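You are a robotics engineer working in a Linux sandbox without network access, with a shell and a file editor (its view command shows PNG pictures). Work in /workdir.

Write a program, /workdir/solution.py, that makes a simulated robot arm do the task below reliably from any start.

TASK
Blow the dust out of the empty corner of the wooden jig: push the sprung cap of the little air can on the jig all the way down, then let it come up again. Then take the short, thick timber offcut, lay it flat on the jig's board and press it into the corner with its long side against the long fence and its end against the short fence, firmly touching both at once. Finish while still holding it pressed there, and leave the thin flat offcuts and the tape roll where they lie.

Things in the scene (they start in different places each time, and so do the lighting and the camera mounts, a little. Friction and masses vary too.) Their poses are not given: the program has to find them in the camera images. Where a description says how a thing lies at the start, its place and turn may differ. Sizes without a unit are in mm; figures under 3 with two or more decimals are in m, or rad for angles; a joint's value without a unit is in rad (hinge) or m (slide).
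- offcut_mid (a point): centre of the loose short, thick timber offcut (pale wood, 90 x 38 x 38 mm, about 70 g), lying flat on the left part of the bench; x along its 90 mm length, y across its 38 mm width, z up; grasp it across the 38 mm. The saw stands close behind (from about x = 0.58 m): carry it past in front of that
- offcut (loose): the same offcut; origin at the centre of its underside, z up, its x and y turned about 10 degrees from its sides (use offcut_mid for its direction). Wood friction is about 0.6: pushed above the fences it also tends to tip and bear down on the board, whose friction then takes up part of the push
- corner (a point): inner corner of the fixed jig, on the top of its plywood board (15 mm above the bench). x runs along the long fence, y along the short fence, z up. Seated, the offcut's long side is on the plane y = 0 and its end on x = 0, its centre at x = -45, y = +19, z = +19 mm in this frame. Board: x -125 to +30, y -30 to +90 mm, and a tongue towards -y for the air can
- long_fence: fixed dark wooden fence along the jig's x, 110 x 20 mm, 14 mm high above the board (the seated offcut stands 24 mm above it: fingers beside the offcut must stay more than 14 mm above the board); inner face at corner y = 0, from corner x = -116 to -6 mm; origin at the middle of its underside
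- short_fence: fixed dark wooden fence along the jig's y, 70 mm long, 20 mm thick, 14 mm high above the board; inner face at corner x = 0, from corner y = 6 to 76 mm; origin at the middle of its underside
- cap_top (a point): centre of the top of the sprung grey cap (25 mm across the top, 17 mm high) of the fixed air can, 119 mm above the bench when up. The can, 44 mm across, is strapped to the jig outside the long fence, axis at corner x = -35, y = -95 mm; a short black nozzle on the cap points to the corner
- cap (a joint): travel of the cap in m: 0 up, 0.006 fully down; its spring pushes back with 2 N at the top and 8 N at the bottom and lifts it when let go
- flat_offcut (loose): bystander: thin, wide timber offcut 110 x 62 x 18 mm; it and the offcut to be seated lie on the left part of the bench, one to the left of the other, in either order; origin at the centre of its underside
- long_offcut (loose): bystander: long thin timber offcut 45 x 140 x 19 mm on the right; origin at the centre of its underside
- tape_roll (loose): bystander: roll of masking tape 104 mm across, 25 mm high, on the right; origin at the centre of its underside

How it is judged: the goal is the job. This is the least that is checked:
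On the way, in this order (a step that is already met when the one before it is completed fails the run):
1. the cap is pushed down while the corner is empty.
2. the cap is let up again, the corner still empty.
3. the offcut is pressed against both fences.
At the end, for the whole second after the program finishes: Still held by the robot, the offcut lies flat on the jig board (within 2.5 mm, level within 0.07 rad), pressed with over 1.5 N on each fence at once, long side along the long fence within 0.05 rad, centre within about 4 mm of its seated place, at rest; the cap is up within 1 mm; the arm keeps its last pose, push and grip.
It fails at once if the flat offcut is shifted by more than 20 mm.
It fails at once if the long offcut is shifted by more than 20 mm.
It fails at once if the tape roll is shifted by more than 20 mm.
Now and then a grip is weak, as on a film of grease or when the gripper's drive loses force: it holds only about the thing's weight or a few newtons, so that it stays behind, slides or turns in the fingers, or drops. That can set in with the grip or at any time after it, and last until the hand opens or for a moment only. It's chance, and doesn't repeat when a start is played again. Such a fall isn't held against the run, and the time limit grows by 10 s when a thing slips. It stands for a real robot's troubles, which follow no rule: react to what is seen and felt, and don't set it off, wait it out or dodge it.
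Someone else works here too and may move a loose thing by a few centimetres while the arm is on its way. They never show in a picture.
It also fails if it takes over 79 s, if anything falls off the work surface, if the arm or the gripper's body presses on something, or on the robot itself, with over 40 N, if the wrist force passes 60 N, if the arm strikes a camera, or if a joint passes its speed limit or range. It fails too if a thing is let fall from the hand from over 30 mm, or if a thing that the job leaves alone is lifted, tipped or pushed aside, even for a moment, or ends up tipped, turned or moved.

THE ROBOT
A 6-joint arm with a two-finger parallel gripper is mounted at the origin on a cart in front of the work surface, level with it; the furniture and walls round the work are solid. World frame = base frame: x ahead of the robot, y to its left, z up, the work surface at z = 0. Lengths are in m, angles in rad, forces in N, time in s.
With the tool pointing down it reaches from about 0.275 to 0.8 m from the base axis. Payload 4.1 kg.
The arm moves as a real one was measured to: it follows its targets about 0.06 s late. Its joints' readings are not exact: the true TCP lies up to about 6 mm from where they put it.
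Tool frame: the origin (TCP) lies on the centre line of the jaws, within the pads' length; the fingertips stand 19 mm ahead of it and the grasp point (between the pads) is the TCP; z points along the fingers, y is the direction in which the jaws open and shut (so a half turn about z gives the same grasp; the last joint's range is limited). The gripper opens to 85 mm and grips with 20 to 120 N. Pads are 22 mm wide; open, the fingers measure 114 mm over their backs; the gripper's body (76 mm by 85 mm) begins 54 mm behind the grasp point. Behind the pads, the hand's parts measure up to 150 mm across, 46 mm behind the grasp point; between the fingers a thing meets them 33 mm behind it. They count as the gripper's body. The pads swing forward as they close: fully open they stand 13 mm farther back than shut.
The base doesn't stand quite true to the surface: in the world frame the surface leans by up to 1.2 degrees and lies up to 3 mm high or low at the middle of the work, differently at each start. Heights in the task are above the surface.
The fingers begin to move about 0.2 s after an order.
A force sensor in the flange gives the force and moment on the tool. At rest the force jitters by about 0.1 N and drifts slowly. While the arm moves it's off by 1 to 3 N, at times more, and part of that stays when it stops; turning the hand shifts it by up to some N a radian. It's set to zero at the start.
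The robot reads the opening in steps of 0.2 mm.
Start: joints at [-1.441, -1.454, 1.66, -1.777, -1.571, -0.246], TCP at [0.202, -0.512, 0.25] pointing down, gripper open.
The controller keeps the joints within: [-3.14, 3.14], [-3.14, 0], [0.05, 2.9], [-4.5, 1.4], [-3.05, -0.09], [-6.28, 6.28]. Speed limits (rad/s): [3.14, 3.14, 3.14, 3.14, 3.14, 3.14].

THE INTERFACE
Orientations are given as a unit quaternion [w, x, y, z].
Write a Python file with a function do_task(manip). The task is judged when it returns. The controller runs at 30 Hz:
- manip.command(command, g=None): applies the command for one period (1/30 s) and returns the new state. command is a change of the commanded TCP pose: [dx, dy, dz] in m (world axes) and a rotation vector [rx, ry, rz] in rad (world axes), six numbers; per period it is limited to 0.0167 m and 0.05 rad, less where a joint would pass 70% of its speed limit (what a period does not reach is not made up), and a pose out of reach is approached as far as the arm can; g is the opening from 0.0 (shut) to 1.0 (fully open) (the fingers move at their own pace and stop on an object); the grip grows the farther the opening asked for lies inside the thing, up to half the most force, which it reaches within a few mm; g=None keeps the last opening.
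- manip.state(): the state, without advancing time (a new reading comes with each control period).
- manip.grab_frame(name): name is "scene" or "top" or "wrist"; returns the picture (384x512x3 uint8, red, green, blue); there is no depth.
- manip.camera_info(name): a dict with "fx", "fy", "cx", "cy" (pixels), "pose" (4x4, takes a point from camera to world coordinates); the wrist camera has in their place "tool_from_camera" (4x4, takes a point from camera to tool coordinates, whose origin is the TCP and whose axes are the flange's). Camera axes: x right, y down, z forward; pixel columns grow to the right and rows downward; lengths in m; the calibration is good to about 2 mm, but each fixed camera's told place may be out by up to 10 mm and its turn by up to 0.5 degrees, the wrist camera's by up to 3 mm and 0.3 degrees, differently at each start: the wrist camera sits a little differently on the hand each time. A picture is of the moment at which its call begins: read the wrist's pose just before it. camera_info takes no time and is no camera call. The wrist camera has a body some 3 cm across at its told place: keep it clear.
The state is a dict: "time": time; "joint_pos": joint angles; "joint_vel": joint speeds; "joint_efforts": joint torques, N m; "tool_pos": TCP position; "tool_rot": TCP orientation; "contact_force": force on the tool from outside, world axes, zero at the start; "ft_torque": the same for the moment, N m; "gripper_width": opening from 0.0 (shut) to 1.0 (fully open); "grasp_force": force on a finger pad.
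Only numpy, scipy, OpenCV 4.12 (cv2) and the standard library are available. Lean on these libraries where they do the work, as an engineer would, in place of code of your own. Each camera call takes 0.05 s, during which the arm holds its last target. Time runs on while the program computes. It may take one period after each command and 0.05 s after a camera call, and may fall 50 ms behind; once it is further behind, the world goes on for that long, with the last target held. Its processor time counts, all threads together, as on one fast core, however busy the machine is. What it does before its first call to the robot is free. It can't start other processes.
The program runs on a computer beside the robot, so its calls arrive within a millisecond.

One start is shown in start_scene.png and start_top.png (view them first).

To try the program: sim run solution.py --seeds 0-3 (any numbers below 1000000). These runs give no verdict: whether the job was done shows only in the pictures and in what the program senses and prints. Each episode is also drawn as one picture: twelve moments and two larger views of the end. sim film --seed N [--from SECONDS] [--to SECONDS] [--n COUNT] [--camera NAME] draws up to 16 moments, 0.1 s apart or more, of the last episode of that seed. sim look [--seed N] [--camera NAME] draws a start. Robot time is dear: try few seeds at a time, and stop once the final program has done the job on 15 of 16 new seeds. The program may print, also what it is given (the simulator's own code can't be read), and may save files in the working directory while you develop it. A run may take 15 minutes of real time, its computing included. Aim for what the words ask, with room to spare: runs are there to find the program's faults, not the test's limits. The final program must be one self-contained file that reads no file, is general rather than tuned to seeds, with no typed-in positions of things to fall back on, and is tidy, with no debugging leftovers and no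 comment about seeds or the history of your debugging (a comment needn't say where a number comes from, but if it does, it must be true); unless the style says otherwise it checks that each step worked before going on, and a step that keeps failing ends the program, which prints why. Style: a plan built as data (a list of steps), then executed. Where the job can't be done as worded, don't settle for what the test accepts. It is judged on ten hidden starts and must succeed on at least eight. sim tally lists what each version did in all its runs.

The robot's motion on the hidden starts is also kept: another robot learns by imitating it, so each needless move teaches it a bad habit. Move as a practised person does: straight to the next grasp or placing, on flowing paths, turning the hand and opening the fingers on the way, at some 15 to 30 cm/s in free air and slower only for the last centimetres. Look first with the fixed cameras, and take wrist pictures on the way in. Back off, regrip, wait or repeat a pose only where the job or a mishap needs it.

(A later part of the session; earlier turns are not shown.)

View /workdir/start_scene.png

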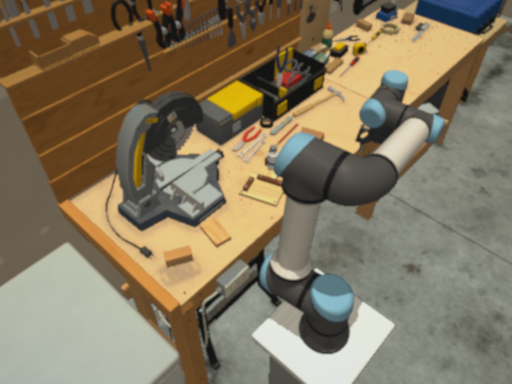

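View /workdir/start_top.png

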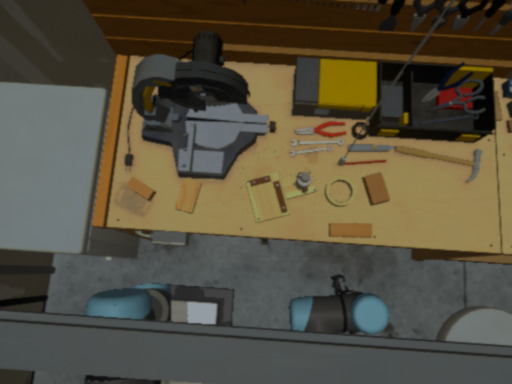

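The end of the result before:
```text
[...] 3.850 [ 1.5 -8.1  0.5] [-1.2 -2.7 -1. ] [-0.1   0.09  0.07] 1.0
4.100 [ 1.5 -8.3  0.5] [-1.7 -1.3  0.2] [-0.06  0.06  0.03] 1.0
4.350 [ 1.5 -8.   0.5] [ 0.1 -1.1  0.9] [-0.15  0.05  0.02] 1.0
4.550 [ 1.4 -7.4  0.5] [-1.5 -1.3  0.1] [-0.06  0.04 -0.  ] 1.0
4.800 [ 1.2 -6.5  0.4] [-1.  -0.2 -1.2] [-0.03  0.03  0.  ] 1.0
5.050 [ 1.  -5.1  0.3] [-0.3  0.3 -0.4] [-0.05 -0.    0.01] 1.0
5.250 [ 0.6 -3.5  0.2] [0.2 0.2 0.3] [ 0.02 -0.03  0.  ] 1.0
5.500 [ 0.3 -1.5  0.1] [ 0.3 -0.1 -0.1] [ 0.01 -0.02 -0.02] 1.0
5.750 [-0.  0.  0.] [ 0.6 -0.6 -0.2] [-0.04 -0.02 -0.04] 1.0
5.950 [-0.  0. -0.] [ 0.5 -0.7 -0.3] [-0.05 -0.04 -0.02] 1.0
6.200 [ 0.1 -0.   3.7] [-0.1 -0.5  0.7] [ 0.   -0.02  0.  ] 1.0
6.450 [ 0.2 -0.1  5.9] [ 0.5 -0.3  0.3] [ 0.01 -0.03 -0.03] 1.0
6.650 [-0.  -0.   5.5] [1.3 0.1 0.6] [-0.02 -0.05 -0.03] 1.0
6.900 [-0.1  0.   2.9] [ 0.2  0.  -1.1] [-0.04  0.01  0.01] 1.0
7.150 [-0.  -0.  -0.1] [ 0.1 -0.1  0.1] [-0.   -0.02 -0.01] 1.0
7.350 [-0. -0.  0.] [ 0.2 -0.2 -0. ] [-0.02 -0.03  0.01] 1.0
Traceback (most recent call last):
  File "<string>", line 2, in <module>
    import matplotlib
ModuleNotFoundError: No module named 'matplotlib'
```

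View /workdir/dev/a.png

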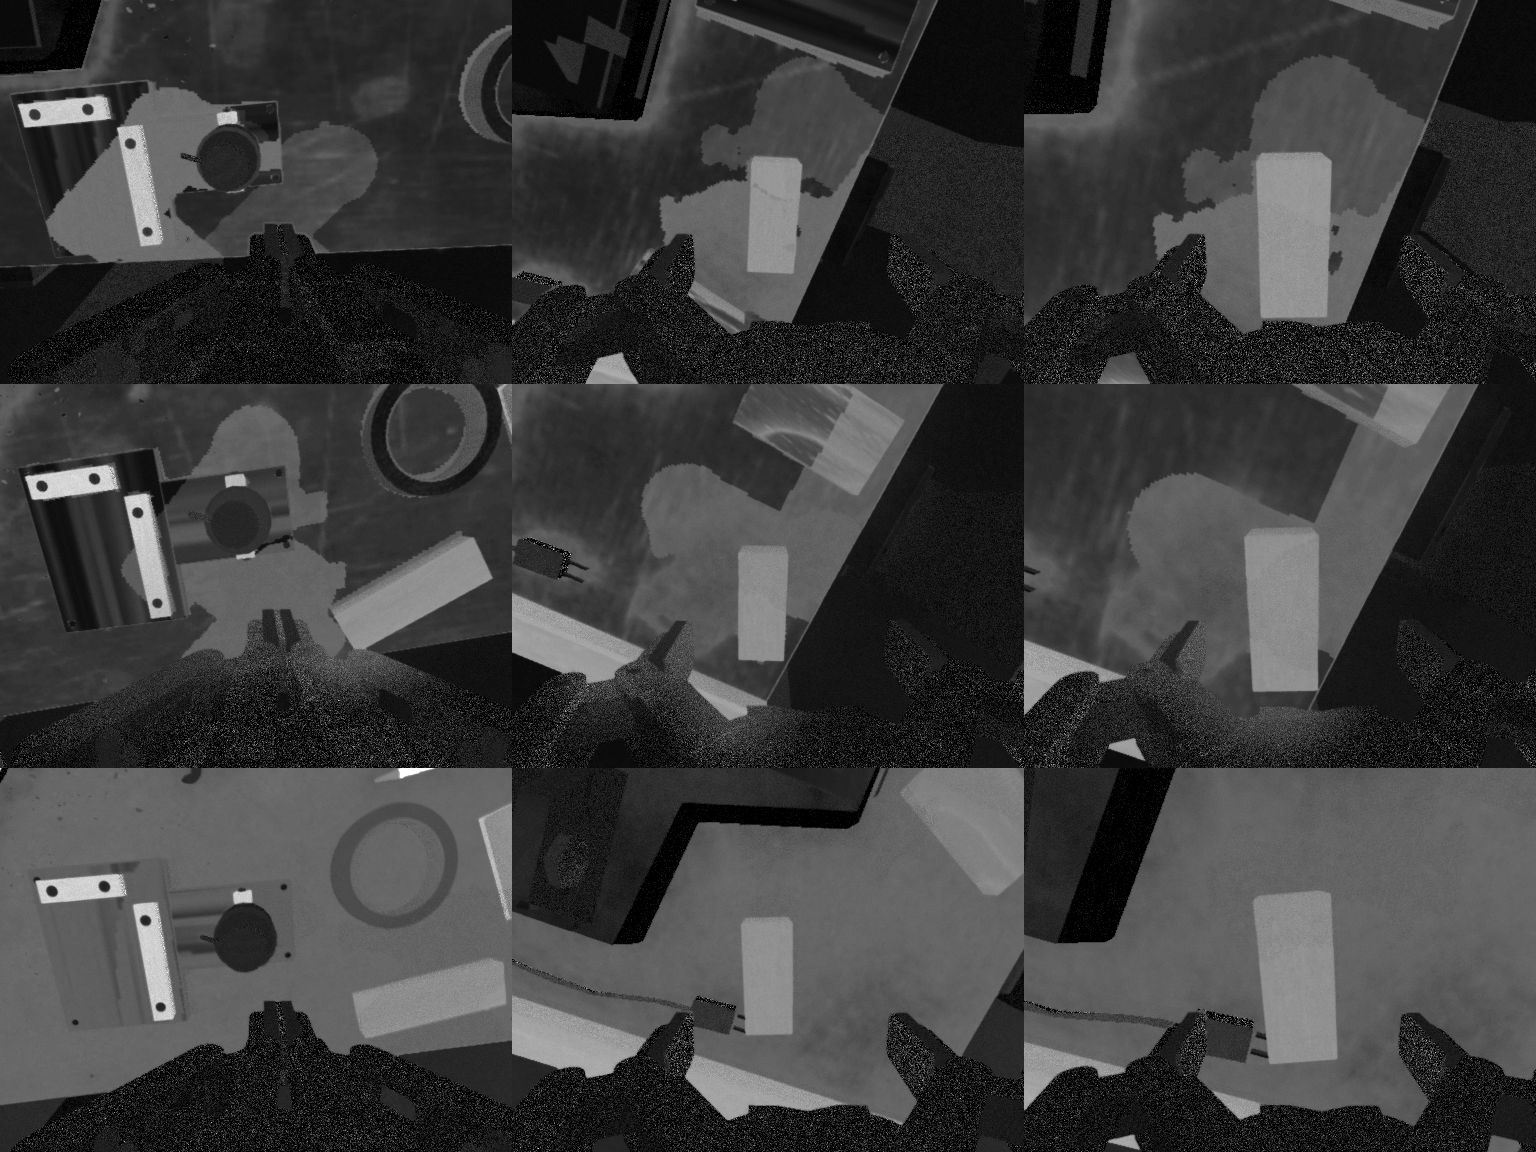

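```bash
cd /workdir; cat > solution.py <<'E'
"""Blow out the corner of the jig, then seat the thick offcut in it and hold it there.

The top camera finds the jig and the offcut roughly; wrist pictures taken on the way in refine
them by fitting box outlines; the force sensor guides every contact. The job is the list PLAN
at the end of this file. Units: m, rad, N, s.
"""
import itertools
from collections import deque
from dataclasses import dataclass
from typing import Callable

import cv2
import numpy as np
from scipy.interpolate import BSpline
from scipy.optimize import least_squares
from scipy.spatial.transform import Rotation

cv2.setNumThreads(1)

MM = 1e-3
UP = np.array([0.0, 0.0, 1.0])

# The things. Points on the jig are given in the frame of its corner.
OFFCUT_SIZE = np.array([90, 38, 38]) * MM
BOARD_HEIGHT = 15 * MM
FENCE_HEIGHT = 14 * MM
SEAT = np.array([-45, 19, 19]) * MM
CAP_TOP = np.array([-35, -95, 104]) * MM
CAP_TRAVEL = 6 * MM
CAP_PRELOAD, CAP_SPRING = 2.0, 1000.0
SAW_X = 0.58
WORK_AREA = ((0.33, 0.68), (-0.55, 0.35))

# The robot.
PERIOD = 1 / 30
PICTURE_TIME = 0.05
MAX_STEP, MAX_TURN = 0.0165, 0.049
FULL_OPENING = 85 * MM
FINGERTIP = 19 * MM

# How the job is done.
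CRUISE, ACCELERATION, TURN_RATE = 0.26, 0.6, 1.1
GRASP_HEIGHT = 19 * MM        # TCP above the offcut's centre: the fingertips clear the fences
GRIP_OPENING = 26 * MM
CARRY_CLEARANCE = 40 * MM     # underside above the bench: over the flat offcut and the board
CAP_FORCE = 14.0
FENCE_FORCE, BOARD_FORCE = 11.0, 3.0
FORCE_LIMIT = 32.0
TIME_LIMIT = 74.0


class StepFailed(Exception):
    """A step did not achieve what it is for."""


# ---------------------------------------------------------------------------------- geometry

@dataclass(frozen=True)
class Pose:
    p: np.ndarray
    r: Rotation

    def __mul__(self, other):
        return Pose(self.apply(other.p), self.r * other.r)

    def apply(self, points):
        return self.r.apply(points) + self.p

    def inv(self):
        return Pose(-self.r.inv().apply(self.p), self.r.inv())

    def shifted(self, offset):
        return Pose(self.p + offset, self.r)

    def axis(self, index):
        return self.r.as_matrix()[:, index]


def pose_from_matrix(matrix):
    matrix = np.array(matrix)
    return Pose(matrix[:3, 3], Rotation.from_matrix(matrix[:3, :3]))


def level_pose(position, yaw=0.0):
    return Pose(np.array(position, float), Rotation.from_euler("z", yaw))


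def hand_at(position):
    """The tool pointing down the z axis of some frame, its x along that frame's x."""
    return Pose(np.array(position, float), Rotation.from_euler("x", np.pi))


def limited(vector, length):
    return vector * min(1.0, length / max(np.linalg.norm(vector), 1e-12))


def smoothstep(x):
    x = np.clip(x, 0.0, 1.0)
    return x * x * (3 - 2 * x)


# ------------------------------------------------------------------------------------ vision

@dataclass(frozen=True)
class Shape:
    boxes: tuple            # (centre, size) of each box
    inside: np.ndarray      # plan-view probes that fall on it ...
    outside: np.ndarray     # ... and beside it
    probe_height: float


OFFCUT = Shape(
    boxes=((np.zeros(3), OFFCUT_SIZE),),
    inside=np.array([(x, y) for x in (-36, -12, 12, 36) for y in (-11, 11)]) * MM,
    outside=np.array([(x, y) for x in (-35, 0, 35) for y in (-32, 32)] + [(-58, 0), (58, 0)]) * MM,
    probe_height=14 * MM)
FENCES = Shape(
    boxes=((np.array([-61, -10, 7]) * MM, np.array([110, 20, 14]) * MM),
           (np.array([10, 41, 7]) * MM, np.array([20, 70, 14]) * MM)),
    inside=np.array([(x, -10) for x in (-110, -80, -61, -42, -12)]
                    + [(10, y) for y in (12, 41, 70)]) * MM,
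    outside=np.array([(x, y) for x in (-105, -61, -20) for y in (-31, 11)]
                     + [(x, y) for x in (-11, 31) for y in (25, 65)]
                     + [(10, -10), (10, 87), (-127, -10)]) * MM,
    probe_height=12 * MM)


class View:
    """A picture and its camera. The offcut and the fences are redder than the bench and the
    board, in light and in shadow alike, so all the work is done on log(red / green)."""

    def __init__(self, image, info, camera):
        channels = np.log(image[..., :2].astype(np.float32) + 4)
        self.redness = channels[..., 0] - channels[..., 1]
        self.brightness = image[..., 0].astype(np.float32)
        self.eye = camera.p
        lens = np.array([[info["fx"], 0, info["cx"]], [0, info["fy"], info["cy"]], [0, 0, 1]])
        back = camera.inv()
        self.projection = lens @ np.column_stack([back.r.as_matrix(), back.p])

    def project(self, points):
        pixels = points @ self.projection[:, :3].T + self.projection[:, 3]
        return pixels[:, :2] / pixels[:, 2:]

    def search(self, shape, height, area, yaws):
        """The level pose in the area at which the shape stands out most, or None."""
        cell, margin = 3 * MM, 48
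        (x0, x1), (y0, y1) = area
        nx, ny = int((x1 - x0) / cell), int((y1 - y0) / cell)
        plane = np.array([[cell, 0, x0 - margin * cell], [0, cell, y0 - margin * cell],
                          [0, 0, height + shape.probe_height], [0, 0, 1]])
        plan = cv2.warpPerspective(cv2.blur(self.redness, (2, 2)), self.projection @ plane,
                                   (nx + 2 * margin, ny + 2 * margin),
                                   flags=cv2.INTER_LINEAR | cv2.WARP_INVERSE_MAP)
        plan = cv2.blur(plan, (3, 3))
        plan = np.clip(plan - np.median(plan[margin:-margin, margin:-margin]), -0.05, 0.4)

        def probe(points, yaw):
            turn = Rotation.from_euler("z", yaw).as_matrix()[:2, :2]
            cells = np.rint(points @ turn.T / cell).astype(int) + margin
            return np.array([plan[j:j + ny, i:i + nx] for i, j in cells])

        best, best_score = None, 0.07
        for yaw in yaws:
            on, off = probe(shape.inside, yaw), probe(shape.outside, yaw)
            score = on.mean(0) - off.mean(0) + on.min(0) - off.max(0)
            j, i = np.unravel_index(score.argmax(), score.shape)
            if score[j, i] > best_score:
                best, best_score = level_pose([x0 + i * cell, y0 + j * cell, height], yaw), score[j, i]
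        return best

    def outline(self, shape, pose):
        """Points on the shape's silhouette (own frame), their pixels and outward normals."""
        eye = pose.inv().apply(self.eye)
        points, tangents, centres = [], [], []
        for (centre, size), along in itertools.product(shape.boxes, range(3)):
            across = [k for k in range(3) if k != along]
            for signs in itertools.product((-1, 1), repeat=2):
                facing = signs * (eye - centre)[across] > size[across] / 2
                if facing[0] == facing[1]:
                    continue
                count = int(size[along] / (4 * MM))
                edge = np.zeros((count, 3))
                edge[:, across] = signs * size[across] / 2
                edge[:, along] = np.linspace(-1, 1, count) * (size[along] / 2 - 3 * MM)
                points += list(centre + edge)
                tangents += [np.eye(3)[along] * MM] * count
                centres += [centre] * count
        points = np.array(points)
        pixels = self.project(pose.apply(points))
        normals = (self.project(pose.apply(points + tangents)) - pixels)[:, ::-1] * (1, -1)
        normals /= np.linalg.norm(normals, axis=1, keepdims=True) + 1e-12
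        outward = pixels - self.project(pose.apply(np.array(centres)))
        return points, pixels, normals * np.sign(np.sum(normals * outward, 1, keepdims=True))

    def edges(self, shape, pose, reach):
        """Look along each outline normal for the place where the redness falls."""
        points, pixels, normals = self.outline(shape, pose)
        offsets = np.arange(-reach - 2, reach + 2.1, 0.5)
        lines = (pixels[:, None] + offsets[:, None] * normals[:, None]).astype(np.float32)
        light = cv2.remap(self.brightness, lines, None, cv2.INTER_LINEAR)
        redness = cv2.remap(self.redness, lines, None, cv2.INTER_LINEAR)
        redness = cv2.blur(redness, (3, 1))
        lit = cv2.erode(light, np.ones((1, 9), np.uint8))[:, 3:-3] > 32    # the hand is black
        fall = (redness[:, :-6] - redness[:, 6:]) * lit
        offsets = offsets[3:-3]
        peak = (np.minimum(fall, 0.25) * np.exp(-0.5 * (offsets / reach) ** 2)).argmax(1)
        strength = fall[np.arange(len(fall)), peak]
        weights = np.maximum(fall - 0.5 * strength[:, None], 0)
        weights *= np.abs(offsets - offsets[peak, None]) <= 2.5
        found = strength > 0.035
        shift = (weights @ offsets)[found] / weights.sum(1)[found]
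        return Edges(self, points[found], pixels[found] + shift[:, None] * normals[found],
                     normals[found], visible=int(lit[:, len(offsets) // 2].sum()))


@dataclass(frozen=True)
class Edges:
    """Model points and the picture edges that they were matched with."""
    view: View
    points: np.ndarray
    pixels: np.ndarray
    normals: np.ndarray
    visible: int

    def errors(self, pose):
        return np.sum((self.view.project(pose.apply(self.points)) - self.pixels) * self.normals, 1)


def fit_pose(sightings, start, prior, spread):
    """The pose that suits all sightings; spread is the prior's doubt along and about its axes."""
    def pose_of(x):
        return prior * Pose(x[:3], Rotation.from_rotvec(x[3:]))

    def residuals(x):
        pose = pose_of(x)
        errors = np.concatenate([edges.errors(pose) for edges in sightings])
        return np.r_[errors / (1 + errors ** 2) ** 0.25, x / spread]

    first = prior.inv() * start
    return pose_of(least_squares(residuals, np.r_[first.p, first.r.as_rotvec()], method="lm",
                                 x_scale=[MM] * 3 + [0.01] * 3, ftol=1e-3, xtol=1e-4).x)


def fit_outline(view, shape, guess, spread, reaches=(12, 6, 3)):
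    """Snap the shape's outline to a picture. Returns (pose, edges), or None if it won't fit."""
    pose = guess
    for reach in reaches:
        edges = view.edges(shape, pose, reach)
        if len(edges.points) < 25:
            return None
        pose = fit_pose([edges], pose, guess, spread)
    agreeing = np.sum(np.abs(edges.errors(pose)) < 1.3)
    return (pose, edges) if agreeing >= max(25, 0.72 * edges.visible) else None


LYING_FLAT = np.array([20 * MM, 20 * MM, 6 * MM, 0.008, 0.008, 0.2])
LYING_ANYHOW = np.array([20 * MM, 20 * MM, 20 * MM, 0.3, 0.3, 0.3])
BETWEEN_PADS = np.array([10 * MM, 5 * MM, 5 * MM, 0.005, 0.03, 0.01])


def around(point, reach):
    return (point[0] - reach, point[0] + reach), (point[1] - reach, point[1] + reach)


def yaw_of(pose):
    x_axis = pose.axis(0)
    return np.arctan2(x_axis[1], x_axis[0])


def upright(offcut, heading):
    """The same box, with its z most nearly up and its x most nearly along the heading."""
    twins = [offcut.r * Rotation.from_euler("zx", [half * np.pi, quarter * np.pi / 2])
             for half in range(2) for quarter in range(4)]
    return Pose(offcut.p, max(twins, key=lambda r: r.apply(UP)[2] + r.as_matrix()[:, 0] @ heading))


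# ------------------------------------------------------------------------------------ motion

class Path:
    """A spline through space with a speed for every point of it."""

    def __init__(self, corners, turn, end_speed):
        corners = np.array(corners)
        degree = min(2, len(corners) - 1)
        knots = np.r_[[0] * degree, np.linspace(0, 1, len(corners) - degree + 1), [1] * degree]
        self.points = BSpline(knots, corners, degree)(np.linspace(0, 1, 240))
        chords = np.diff(self.points, axis=0)
        lengths = np.linalg.norm(chords, axis=1) + 1e-9
        self.distances = np.r_[0, np.cumsum(lengths)]
        self.length = self.distances[-1]
        bend = np.linalg.norm(np.diff(chords / lengths[:, None], axis=0), axis=1) / lengths[1:]
        top = min(CRUISE, TURN_RATE * self.length * 0.5 / max(turn, 1e-6))
        speeds = np.r_[0, np.minimum(top, np.sqrt(ACCELERATION / (bend + 1e-6))), end_speed]
        for k, step in enumerate(lengths):
            speeds[k + 1] = min(speeds[k + 1], np.sqrt(speeds[k] ** 2 + 2 * ACCELERATION * step))
        for k, step in reversed(list(enumerate(lengths))):
            speeds[k] = min(speeds[k], np.sqrt(speeds[k + 1] ** 2 + ACCELERATION * step))
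        self.times = np.r_[0, np.cumsum(2 * lengths / (speeds[:-1] + speeds[1:]))]

    def distance_at(self, time):
        return np.interp(time, self.times, self.distances)

    def point_at(self, distance):
        return np.array([np.interp(distance, self.distances, axis) for axis in self.points.T])


class Arm:
    """The robot, with its commanded pose, its recent forces and smooth ways to move it."""

    def __init__(self, manip):
        self.manip = manip
        self.state = manip.state()
        self.target = self.pose
        self.opening = FULL_OPENING
        self.forces = deque([np.zeros(6)], maxlen=6)
        self.zero = np.zeros(6)
        self.mount = pose_from_matrix(manip.camera_info("wrist")["tool_from_camera"])

    @property
    def pose(self):
        return Pose(np.array(self.state["tool_pos"]),
                    Rotation.from_quat(np.roll(self.state["tool_rot"], -1)))

    @property
    def time(self):
        return self.state["time"]

    @property
    def width(self):
        return self.state["gripper_width"] * FULL_OPENING

    @property
    def push(self):
        """The force with which the tool presses on things."""
        return (self.zero - self.forces[-1])[:3]

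    def tare(self):
        self.zero = np.mean(self.forces, axis=0)

    def step(self, pose=None):
        """Spend one period going towards the pose, or holding the last one."""
        pose = pose or self.target
        move = limited(pose.p - self.target.p, MAX_STEP)
        turn = limited((pose.r * self.target.r.inv()).as_rotvec(), MAX_TURN)
        self.state = self.manip.command(np.r_[move, turn], self.opening / FULL_OPENING)
        self.target = Pose(self.target.p + move, Rotation.from_rotvec(turn) * self.target.r)
        self.forces.append(np.r_[self.state["contact_force"], self.state["ft_torque"]])

    def creep(self, velocity):
        self.step(self.target.shifted(np.asarray(velocity) * PERIOD))

    def within(self, seconds):
        """Loop for at most this long."""
        end = self.time + seconds
        while self.time < end:
            yield

    def look(self, name):
        hand, info = self.pose, self.manip.camera_info(name)
        camera = hand * self.mount if name == "wrist" else pose_from_matrix(info["pose"])
        return View(self.manip.grab_frame(name), info, camera)

    def glide(self, goal, via=(), end_speed=0.0, looks=(), on_view=None, each_period=None):
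        """Sweep past the via points to goal(), which may change on the way. With each of the
        distances in looks still to go, a wrist picture is handed to on_view."""
        start, planned = self.target, goal()
        turn = (planned.r * start.r.inv()).as_rotvec()
        path = Path([start.p, *via, planned.p], np.linalg.norm(turn), end_speed)
        looks = sorted(looks)
        clock, pace, owed = 0.0, 1.0, 0.0
        correction, correction_rate = np.zeros(6), np.zeros(6)
        while True:
            to_go = path.length - path.distance_at(clock + PERIOD)
            picture_due = bool(looks) and to_go <= looks[-1]
            # The target stands still during a picture: make that up half before, half after.
            lead = PICTURE_TIME / 2 * picture_due
            span, owed = PERIOD + lead + owed, lead

            wanted = goal()
            error = np.r_[wanted.p - planned.p, (wanted.r * planned.r.inv()).as_rotvec()] - correction
            correction_rate += (49 * error - 14 * correction_rate) * PERIOD
            correction += correction_rate * PERIOD
            off_line = np.linalg.norm(error[:3]) + 0.04 * np.linalg.norm(error[3:])
            pace += 0.3 * (min(1.0, (to_go + 4 * MM) / (3 * off_line + 1e-9)) ** 2 - pace)
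            clock += span * pace

            distance = path.distance_at(clock)
            turned = smoothstep((distance / path.length - 0.05) / 0.78)
            self.step(Pose(path.point_at(distance) + correction[:3],
                           Rotation.from_rotvec(correction[3:])
                           * Rotation.from_rotvec(turn * turned) * start.r))
            if np.linalg.norm(self.forces[-1][:3]) > FORCE_LIMIT:
                raise StepFailed("the hand ran into something")
            if picture_due:
                looks = [look for look in looks if look < to_go]
                on_view(self.look("wrist"))
            if each_period:
                each_period(to_go)
            if clock >= path.times[-1] and off_line < 0.7 * MM:
                return


# ----------------------------------------------------------------------------------- the job

class Job:
    """What is known about the scene, and the steps that the plan is made of."""

    def __init__(self, manip):
        self.arm = Arm(manip)
        self.jig = None            # frame of the corner
        self.jig_sightings = []
        self.offcut = None         # frame of its centre, where it was last seen
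        self.offcut_seen = False   # by the wrist camera, in its latest picture
        self.disturbed = False     # it has been in the hand, so it may not lie flat any more
        self.held = None           # frame of its centre in the tool frame

    @property
    def bench_height(self):
        return self.jig.p[2] - BOARD_HEIGHT

    # Seeing

    def find_things(self):
        view = self.arm.look("top")
        self.jig = view.search(FENCES, BOARD_HEIGHT, WORK_AREA, np.radians(np.arange(-60, 61, 4)))
        if self.jig is None:
            raise StepFailed("the jig is not to be seen")
        left_of_jig = (WORK_AREA[0], (self.jig.p[1] + 0.09, WORK_AREA[1][1]))
        found = view.search(OFFCUT, OFFCUT_SIZE[2] / 2, left_of_jig, np.radians(np.arange(0, 180, 7.5)))
        if found is None:
            raise StepFailed("the offcut is not to be seen")
        self.offcut = upright(found, self.jig.axis(0))

    def see_jig(self, view):
        guess = self.jig
        if not self.jig_sightings:
            guess = view.search(FENCES, BOARD_HEIGHT, around(guess.p, 0.04),
                                yaw_of(guess) + np.radians(np.arange(-8, 9, 2)))
        fit = guess and fit_outline(view, FENCES, guess, LYING_FLAT)
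        if fit:
            pose, edges = fit
            self.jig_sightings.append(edges)
            prior = level_pose([*pose.p[:2], BOARD_HEIGHT], yaw_of(pose))
            self.jig = fit_pose(self.jig_sightings, pose, prior, LYING_FLAT)

    def see_offcut(self, view, reach=0.07, turn=45):
        last = self.offcut
        guess = view.search(OFFCUT, last.p[2], around(last.p, reach),
                            yaw_of(last) + np.radians(np.arange(-turn, turn + 1, 5)))
        fit = guess and fit_outline(view, OFFCUT, guess, LYING_FLAT)
        if guess and self.disturbed:
            loose = fit_outline(view, OFFCUT, guess, LYING_ANYHOW, (20, 12, 6, 3))
            if loose and (not fit or upright(loose[0], guess.axis(0)).axis(2)[2] < np.cos(0.12)):
                fit = loose
        self.offcut_seen = bool(fit)
        if fit:
            self.offcut = upright(fit[0], last.axis(0))

    def see_held(self, view):
        """Measure how the offcut sits in the fingers; fail if it has slid or turned in them."""
        hand = self.arm.pose
        fit = fit_outline(view, OFFCUT, hand * self.held, BETWEEN_PADS)
        if not fit:
            raise StepFailed("the offcut is out of place in the fingers")
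        held = hand.inv() * fit[0]
        change = self.held.inv() * held
        print("held", np.round(change.p * 1e3, 1), np.round(change.r.as_rotvec(), 3))
        if np.abs(change.p[[0, 2]]).max() > 3.5 * MM or change.r.magnitude() > 0.06:
            raise StepFailed("the offcut has slipped in the fingers")

    def feel_grip(self):
        if abs(self.arm.width - OFFCUT_SIZE[1]) > 4 * MM:
            raise StepFailed("the offcut is not between the pads")
        if self.arm.state["grasp_force"] < 15:
            raise StepFailed("the grip is weak")

    # The air can

    def over_cap(self, gap):
        return self.jig * hand_at(CAP_TOP + UP * (FINGERTIP + gap))

    def reach_cap(self):
        arm, gap = self.arm, 8 * MM
        arm.opening = 0.0
        arm.glide(lambda: self.over_cap(gap), via=[self.over_cap(0.075).p], end_speed=0.02,
                  looks=(0.11, 0.06, 0.025), on_view=self.see_jig)
        if not self.jig_sightings:
            raise StepFailed("the wrist camera has not seen the fences")

    def push_cap(self):
        """Press until the cap bottoms out; the force on the way shows that it travelled."""
        arm = self.arm
        for _ in range(4):
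            arm.creep(-UP * 0.02)
        arm.tare()
        heights, forces = [], []
        for _ in arm.within(4.0):
            force = arm.push[2]
            heights.append(arm.pose.p[2])
            forces.append(force)
            if min(forces[-6:]) > CAP_FORCE - 2.5 and np.ptp(heights[-6:]) < 0.3 * MM:
                break
            if arm.pose.p[2] < self.over_cap(-CAP_TRAVEL - 12 * MM).p[2]:
                raise StepFailed("the fingers missed the cap")
            speed = np.interp(force, (4.0, 8.0, CAP_FORCE, 2 * CAP_FORCE), (0.02, 0.006, 0, -0.01))
            arm.creep(-UP * speed)
        else:
            raise StepFailed("the cap did not bottom out")
        free = np.flatnonzero(np.array(forces) < CAP_PRELOAD + 0.5)
        travel = heights[free[-1]] - heights[-1] if len(free) else 0.0
        print("travel", travel)
        if travel < 0.6 * CAP_TRAVEL:
            raise StepFailed(f"the cap gave way by only {travel / MM:.1f} mm")
        # The touch shows how far the camera misjudges heights as the fingertips meet them.
        error = heights[-1] - self.over_cap(-CAP_TRAVEL).p[2]
        print("height error", error)
        self.jig = self.jig.shifted(UP * error)
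        arm.mount = arm.mount.shifted(-UP * error)

    def leave_cap(self):
        self.arm.glide(lambda: self.over_cap(0.06))

    # The offcut

    def grasp_pose(self):
        return self.offcut * hand_at(UP * GRASP_HEIGHT)

    def reach_offcut(self):
        """Rise off the cap, which springs back, and swing over and down on to the offcut."""
        arm = self.arm
        start, above = arm.target.p, self.grasp_pose().p + UP * 0.115
        rise = start + UP * 0.04

        def open_once_clear(_):
            if arm.pose.p[2] > start[2] + CAP_TRAVEL + 4 * MM:
                arm.opening = FULL_OPENING

        arm.glide(self.grasp_pose, via=[rise, *in_front_of_saw(rise, above), above],
                  looks=(0.16, 0.10, 0.055), on_view=self.see_offcut, each_period=open_once_clear)

    def grasp(self):
        arm = self.arm
        arm.opening = GRIP_OPENING
        for _ in arm.within(1.5):
            before = arm.width
            arm.step()
            if arm.state["grasp_force"] > 30 and abs(arm.width - before) < 0.3 * MM:
                break
        self.disturbed = True
        self.held = hand_at(UP * GRASP_HEIGHT).inv()
        self.feel_grip()
        fit = fit_outline(arm.look("wrist"), OFFCUT, arm.pose * self.held, BETWEEN_PADS)
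        if not fit:
            raise StepFailed("the offcut is out of place in the fingers")
        self.held = arm.pose.inv() * fit[0]
        print("grasped", np.round(self.held.p * 1e3, 1), self.held.r.as_euler("xyz"))

    def holding_at(self, place):
        """The hand's pose that puts the offcut's centre at this place on the jig."""
        return self.jig * level_pose(place) * self.held.inv()

    def carry(self):
        arm = self.arm
        goal = self.holding_at(SEAT + np.array([-6, 6, 6]) * MM)
        height = self.bench_height + CARRY_CLEARANCE + OFFCUT_SIZE[2] / 2 + GRASP_HEIGHT
        lifted = np.r_[arm.target.p[:2], max(height, arm.target.p[2] + 0.025)]
        entry = np.r_[self.holding_at(SEAT + np.array([-12, 18, 0]) * MM).p[:2], height]
        arm.glide(lambda: goal, via=[lifted, *in_front_of_saw(lifted, entry), entry],
                  end_speed=0.015, looks=(0.02,), on_view=self.see_held,
                  each_period=lambda _: self.feel_grip())

    def press_home(self):
        """Feel for the board, slide into the corner and build up a steady push on both fences."""
        arm = self.arm
        for _ in range(5):
            arm.creep(-UP * 0.015)
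        arm.tare()
        inward = self.jig.r.as_matrix() * (1, -1, -1)     # to short fence, long fence, board
        home = self.holding_at(SEAT).p
        landed, steady = False, 0
        wanted = np.array([FENCE_FORCE, FENCE_FORCE, BOARD_FORCE])
        for _ in arm.within(6.0):
            self.feel_grip()
            push = arm.push @ inward
            beyond = (arm.pose.p - home) @ inward
            print(f"{arm.time:.2f}", np.round(push, 1), np.round(beyond * 1e3, 2),
                  np.round(arm.forces[-1][3:] - arm.zero[3:], 2), round(arm.state["grasp_force"]))
            if beyond.max() > 6 * MM:
                raise StepFailed("the offcut slides in the fingers")
            landed = landed or push[2] > 2.0
            velocity = np.clip((wanted - push) * 0.0004, -0.01, 0.01)
            if not landed:
                velocity = np.array([0, 0, 0.01])
            arm.creep(inward @ velocity)
            steady = steady + 1 if np.all(np.abs(push - wanted) < 1.5) else 0
            if steady >= 8:
                return
        raise StepFailed("the push on the fences would not settle")

    def check_seated(self):
        arm = self.arm
        self.see_held(arm.look("wrist"))
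        miss = (self.jig * level_pose(SEAT)).inv() * arm.pose * self.held
        print("miss", np.round(miss.p * 1e3, 1), np.round(miss.r.as_rotvec(), 3))


def in_front_of_saw(start, end):
    """Two via points between start and end that keep the hand and its load off the saw."""
    points = [start + (end - start) * share for share in (0.22, 0.75)]
    return [np.r_[min(point[0], SAW_X - 0.085), point[1:]] for point in points]


PLAN = [Job.find_things, Job.reach_cap, Job.push_cap, Job.reach_offcut, Job.grasp, Job.carry,
        Job.press_home, Job.check_seated]


def do_task(manip):
    job = Job(manip)
    for step in PLAN:
        step(job)
        print(step.__name__, round(job.arm.time, 2))
E
cd dev; cat > t1.py <<'E'
import sys,pickle,time; sys.path.insert(0,'..')
from solution import *
np.set_printoptions(precision=1,suppress=True,linewidth=200)
def P(s): return Pose(s['tool_pos'],Rotation.from_quat(np.roll(s['tool_rot'],-1)))
def f(p): return f"{p.p*1e3} {np.round(p.r.as_euler('xyz',degrees=True),2).tolist()}"
class M:
    def __init__(s,d): s.d=d
    def state(s): return s.d['st'][0][0]
    def camera_info(s,n): return s.d['wi'] if n=='wrist' else s.d['top'][1]
    def grab_frame(s,n): return s.d['top'][0]
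for k in range(4):
    d=pickle.load(open(f'sv{k}.pkl','rb')); j=Job(M(d)); t=time.time(); j.find_things(); print(k,f(j.jig),f(j.offcut),time.time()-t)
    for i,(s,im) in enumerate(d['fr']):
        t=time.time()
        v=View(im,d['wi'],P(s)*j.arm.mount)
        if 3<=i<=8:
            j.see_jig(v); dt=time.time()-t; r=fit_outline(v,FENCES,j.jig,LYING_FLAT*[1,1,5,10,10,1])
            print(' J',i,len(j.jig_sightings),f(j.jig),f'{dt:.3f}',r and (f(r[0]),round(r[1].errors(r[0]).std(),2),len(r[1].points),r[1].visible))
        if i>=12:
            j.see_offcut(v); dt=time.time()-t; r=fit_outline(v,OFFCUT,j.offcut,LYING_ANYHOW)
            print(' O',i,j.offcut_seen,f(j.offcut),f'{dt:.3f}',r and (f(r[0]),round(r[1].errors(r[0]).std(),2),len(r[1].points),r[1].visible))
E
python3 t1.py
```

```text
0 [ 513. -181.   15.] [0.0, 0.0, 4.0] [432.  35.  19.] [0.0, 0.0, -75.0] 0.06302332878112793
 J 3 1 [ 520.7 -168.7   11. ] [0.47, -0.9, 4.54] 0.033 ('[ 520.3 -168.3   11.6] [9.43, -1.58, 3.54]', np.float64(0.71), 93, 86)
 J 4 2 [ 521.  -171.7   13.1] [0.61, -0.64, 3.91] 0.019 ('[ 520.9 -170.2    8.7] [3.73, 1.89, 4.63]', np.float64(0.59), 120, 118)
 J 5 3 [ 521.2 -172.1   13.4] [0.73, -0.48, 3.9] 0.023 ('[ 521.2 -171.4   10. ] [3.46, 1.72, 4.32]', np.float64(0.7), 118, 116)
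 J 6 4 [ 521.3 -172.1   13.1] [0.96, -0.24, 3.98] 0.017 ('[ 521.  -170.8    8.9] [4.18, 2.39, 4.47]', np.float64(0.68), 119, 113)
 J 7 5 [ 521.3 -171.9   12.5] [1.23, -0.09, 3.99] 0.019 ('[ 520.6 -168.8    3.1] [6.52, 0.41, 3.82]', np.float64(0.9), 120, 106)
 J 8 6 [ 521.1 -171.8   11.9] [1.6, 0.12, 3.87] 0.018 ('[ 519.8 -170.1    4.4] [7.43, 5.22, 4.48]', np.float64(0.47), 108, 109)
 O 12 True [433.1  44.   18.7] [-0.02, 0.01, -71.37] 0.019 ('[432.4  45.2  15.3] [0.98, 0.32, -71.46]', np.float64(0.54), 63, 62)
 O 13 True [433.5  43.1  19.5] [0.0, -0.01, -71.34] 0.018 ('[433.5  43.1  19.5] [0.0, -0.19, -71.33]', np.float64(0.34), 80, 80)
 O 14 True [433.8  42.8  19.6] [0.06, 0.1, -71.25] 0.018 ('[433.9  42.7  19.6] [0.36, 1.25, -71.32]', np.float64(0.31), 80, 80)
 O 15 True [433.9  42.6  19.7] [-0.03, 0.18, -71.25] 0.019 ('[433.9  42.5  19.8] [-0.15, 1.39, -71.29]', np.float64(0.3), 80, 80)
 O 16 True [433.8  42.6  19.7] [-0.06, 0.19, -71.22] 0.018 ('[433.8  42.5  19.7] [-0.29, 1.44, -71.24]', np.float64(0.28), 80, 80)
 O 17 True [433.8  42.6  19.7] [-0.01, 0.13, -71.25] 0.019 ('[433.8  42.5  19.7] [-0.02, 0.97, -71.29]', np.float64(0.27), 80, 80)
 O 18 True [434.   42.6  20.1] [-0.02, 0.2, -71.31] 0.019 ('[434.   42.5  20. ] [-0.12, 1.13, -71.34]', np.float64(0.29), 80, 80)
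 O 19 True [434.2  42.4  20.6] [-0.01, 0.22, -71.33] 0.020 ('[434.3  42.3  20.5] [-0.03, 1.03, -71.38]', np.float64(0.39), 80, 80)
 O 20 True [434.3  42.4  20.6] [0.02, 0.2, -71.31] 0.023 ('[434.3  42.3  20.6] [0.1, 1.02, -71.37]', np.float64(0.37), 80, 80)
1 [ 567. -304.   15.] [0.0, 0.0, -4.0] [420. 134.  19.] [0.0, 0.0, -67.5] 0.05015397071838379
 J 3 1 [ 581.9 -294.5   10.8] [0.39, -0.51, -2.68] 0.019 ('[ 581.7 -293.6   10.7] [4.66, -0.21, -2.53]', np.float64(0.68), 102, 99)
 J 4 2 [ 581.3 -296.1   12.4] [0.03, -0.18, -2.72] 0.020 ('[ 581.6 -293.7    5.3] [4.01, 0.58, -2.69]', np.float64(0.98), 120, 115)
 J 5 3 [ 581.2 -296.6   12.9] [0.07, 0.11, -2.66] 0.021 ('[ 579.7 -292.3   -0.1] [9.54, 8.81, -0.64]', np.float64(0.71), 120, 119)
 J 6 4 [ 581.2 -296.8   12.7] [0.29, 0.3, -2.64] 0.022 ('[ 579.6 -292.3   -0.1] [9.65, 8.99, -0.6]', np.float64(0.75), 120, 118)
 J 7 5 [ 581.2 -296.7   12.3] [0.58, 0.52, -2.57] 0.022 ('[ 580.1 -292.8    0.6] [9.09, 8.55, -0.57]', np.float64(0.5), 120, 119)
 J 8 6 [ 581.4 -297.1   12.8] [0.7, 0.41, -2.5] 0.024 ('[ 581.4 -295.9    6.6] [5.41, 5.37, -1.45]', np.float64(0.47), 120, 120)
 O 12 False [420. 134.  19.] [0.0, 0.0, -67.5] 0.021 None
 O 13 True [423.7 143.   17.5] [-0.12, -0.12, -64.52] 0.018 ('[423.7 142.6  19.1] [-0.34, -3.47, -64.53]', np.float64(0.62), 79, 78)
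 O 14 True [424.7 142.8  16.9] [-0.13, -0.0, -64.53] 0.018 ('[424.6 142.7  16.9] [-0.59, 0.06, -64.48]', np.float64(0.28), 80, 80)
 O 15 True [425.  142.7  16.4] [-0.19, 0.09, -64.57] 0.017 ('[424.8 142.6  16.4] [-1.03, 0.5, -64.46]', np.float64(0.23), 80, 80)
 O 16 True [425.  142.7  16.4] [-0.19, 0.11, -64.58] 0.017 ('[424.9 142.6  16.4] [-0.95, 0.78, -64.51]', np.float64(0.24), 80, 80)
 O 17 True [424.9 142.7  16.4] [-0.15, 0.11, -64.59] 0.018 ('[424.8 142.6  16.3] [-0.81, 0.74, -64.55]', np.float64(0.27), 80, 80)
 O 18 True [425.1 142.4  17.2] [-0.28, -0.07, -64.6] 0.017 ('[425.  142.4  17.1] [-0.94, -0.24, -64.55]', np.float64(0.26), 80, 80)
 O 19 True [425.4 142.4  17.5] [-0.28, -0.1, -64.58] 0.017 ('[425.2 142.3  17.6] [-0.75, -0.42, -64.54]', np.float64(0.22), 80, 80)
 O 20 True [425.4 142.3  17.5] [-0.25, -0.12, -64.57] 0.018 ('[425.2 142.3  17.6] [-0.8, -0.43, -64.53]', np.float64(0.26), 80, 80)
2 [ 585. -316.   15.] [0.0, 0.0, 0.0] [570. 143.  19.] [0.0, 0.0, -67.5] 0.04635500907897949
 J 3 1 [ 577.8 -307.2    7.3] [0.44, -0.84, -2.34] 0.021 ('[ 577.6 -306.6    8. ] [4.22, -2.66, -2.85]', np.float64(0.62), 109, 106)
 J 4 2 [ 576.9 -310.3   11.5] [0.12, -0.48, -2.09] 0.019 ('[ 576.5 -310.6   10.7] [1.86, -1.58, -2.42]', np.float64(0.39), 120, 117)
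 J 5 3 [ 576.7 -311.4   12.4] [0.31, -0.09, -1.9] 0.021 ('[ 576.2 -310.6    7.9] [3.6, 2.53, -1.33]', np.float64(0.69), 120, 113)
 J 6 4 [ 576.6 -311.6   12.1] [0.62, 0.14, -1.84] 0.020 ('[ 576.1 -310.6    7.5] [3.79, 2.7, -1.31]', np.float64(0.67), 120, 110)
 J 7 5 [ 576.6 -311.4   11.2] [0.98, 0.46, -1.83] 0.024 ('[ 575.4 -307.8    0.7] [7.99, 3.42, -1.66]', np.float64(0.73), 114, 106)
 J 8 6 [ 576.5 -311.    10.3] [1.58, 0.77, -1.85] 0.023 ('[ 575.7 -309.4    3.9] [8.01, 5.0, -1.58]', np.float64(0.67), 120, 120)
 O 12 False [570. 143.  19.] [0.0, 0.0, -67.5] 0.007 None
 O 13 True [573.9 141.9  21.3] [0.07, -0.02, -67.66] 0.016 ('[574.  141.9  21.5] [0.45, -0.85, -67.75]', np.float64(0.3), 80, 80)
 O 14 True [574.5 141.   21.4] [0.0, 0.0, -67.59] 0.018 ('[574.6 141.   21.4] [0.02, 0.02, -67.6]', np.float64(0.31), 80, 80)
 O 15 True [575.  140.   21.8] [-0.17, 0.04, -67.62] 0.016 ('[574.8 139.9  21.9] [-1.07, 0.21, -67.58]', np.float64(0.19), 80, 80)
 O 16 True [575.  140.   21.9] [-0.18, 0.03, -67.58] 0.018 ('[574.7 139.8  22. ] [-1.3, 0.09, -67.53]', np.float64(0.2), 80, 80)
 O 17 True [575.1 139.9  21.7] [-0.1, 0.14, -67.59] 0.017 ('[575.  139.9  21.8] [-0.48, 0.52, -67.59]', np.float64(0.21), 80, 80)
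 O 18 True [575.5 139.9  22.2] [0.15, 0.18, -67.45] 0.018 ('[575.7 139.9  22.2] [0.84, 0.51, -67.5]', np.float64(0.21), 80, 80)
 O 19 True [575.7 139.9  22.8] [-0.09, 0.17, -67.45] 0.018 ('[575.6 139.8  22.7] [-0.43, 0.48, -67.45]', np.float64(0.28), 80, 80)
 O 20 True [575.6 140.   22.8] [-0.08, 0.12, -67.46] 0.018 ('[575.6 139.9  22.7] [-0.32, 0.28, -67.46]', np.float64(0.24), 80, 80)
3 [ 504. -349.   15.] [0.0, 0.0, -4.0] [417.  -1.  19.] [0.0, 0.0, -60.0] 0.04566216468811035
 J 3 0 [ 504. -349.   15.] [0.0, 0.0, -4.0] 0.019 None
 J 4 0 [ 504. -349.   15.] [0.0, 0.0, -4.0] 0.017 None
 J 5 1 [ 517.5 -340.8    7.6] [0.57, -0.03, -3.86] 0.019 ('[ 516.4 -336.8   -2.7] [8.36, 7.21, -2.27]', np.float64(0.71), 120, 115)
 J 6 2 [ 517.4 -340.7    7. ] [1.02, 0.08, -3.93] 0.015 ('[ 516.5 -338.    -0.4] [6.79, 5.79, -2.73]', np.float64(0.75), 120, 111)
 J 7 2 [ 517.4 -340.7    7. ] [1.02, 0.08, -3.93] 0.015 ('[ 515.9 -335.2   -5.5] [10.77, 8.83, -2.06]', np.float64(0.55), 120, 120)
 J 8 2 [ 517.4 -340.7    7. ] [1.02, 0.08, -3.93] 0.017 ('[ 516.2 -336.5   -3.5] [11.04, 7.96, -2.75]', np.float64(0.6), 120, 120)
 O 12 False [417.  -1.  19.] [0.0, 0.0, -60.0] 0.018 None
 O 13 True [426.9  12.2   8. ] [-0.16, -0.08, -59.2] 0.018 ('[426.7  12.4   7.7] [-0.3, -1.14, -59.18]', np.float64(0.36), 77, 73)
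 O 14 True [427.9  10.4   9.4] [0.05, -0.01, -59.23] 0.017 ('[427.9  10.5   9.4] [0.24, -0.15, -59.26]', np.float64(0.24), 80, 80)
 O 15 True [428.4   9.2  10.2] [-0.05, -0.17, -59.12] 0.020 ('[428.3   9.2  10.2] [-0.22, -1.05, -59.12]', np.float64(0.2), 80, 80)
 O 16 True [428.5   9.   10.3] [0.03, -0.15, -59.02] 0.018 ('[428.5   9.1  10.2] [0.19, -1.04, -59.05]', np.float64(0.24), 80, 80)
 O 17 True [428.5   8.9   9.4] [0.01, -0.2, -59.12] 0.017 ('[428.4   9.    9.4] [0.05, -1.26, -59.14]', np.float64(0.23), 80, 80)
 O 18 True [428.8   8.9   9.6] [0.03, -0.22, -59.05] 0.019 ('[428.8   9.    9.7] [0.2, -1.05, -59.08]', np.float64(0.23), 80, 80)
 O 19 True [429.1   8.8  10.8] [-0.01, -0.25, -59.09] 0.018 ('[429.1   8.9  11. ] [-0.01, -0.99, -59.1]', np.float64(0.2), 80, 80)
 O 20 True [429.1   8.8  11.1] [0.03, -0.27, -59.09] 0.018 ('[429.1   8.9  11.2] [0.11, -0.98, -59.12]', np.float64(0.21), 80, 80)
```

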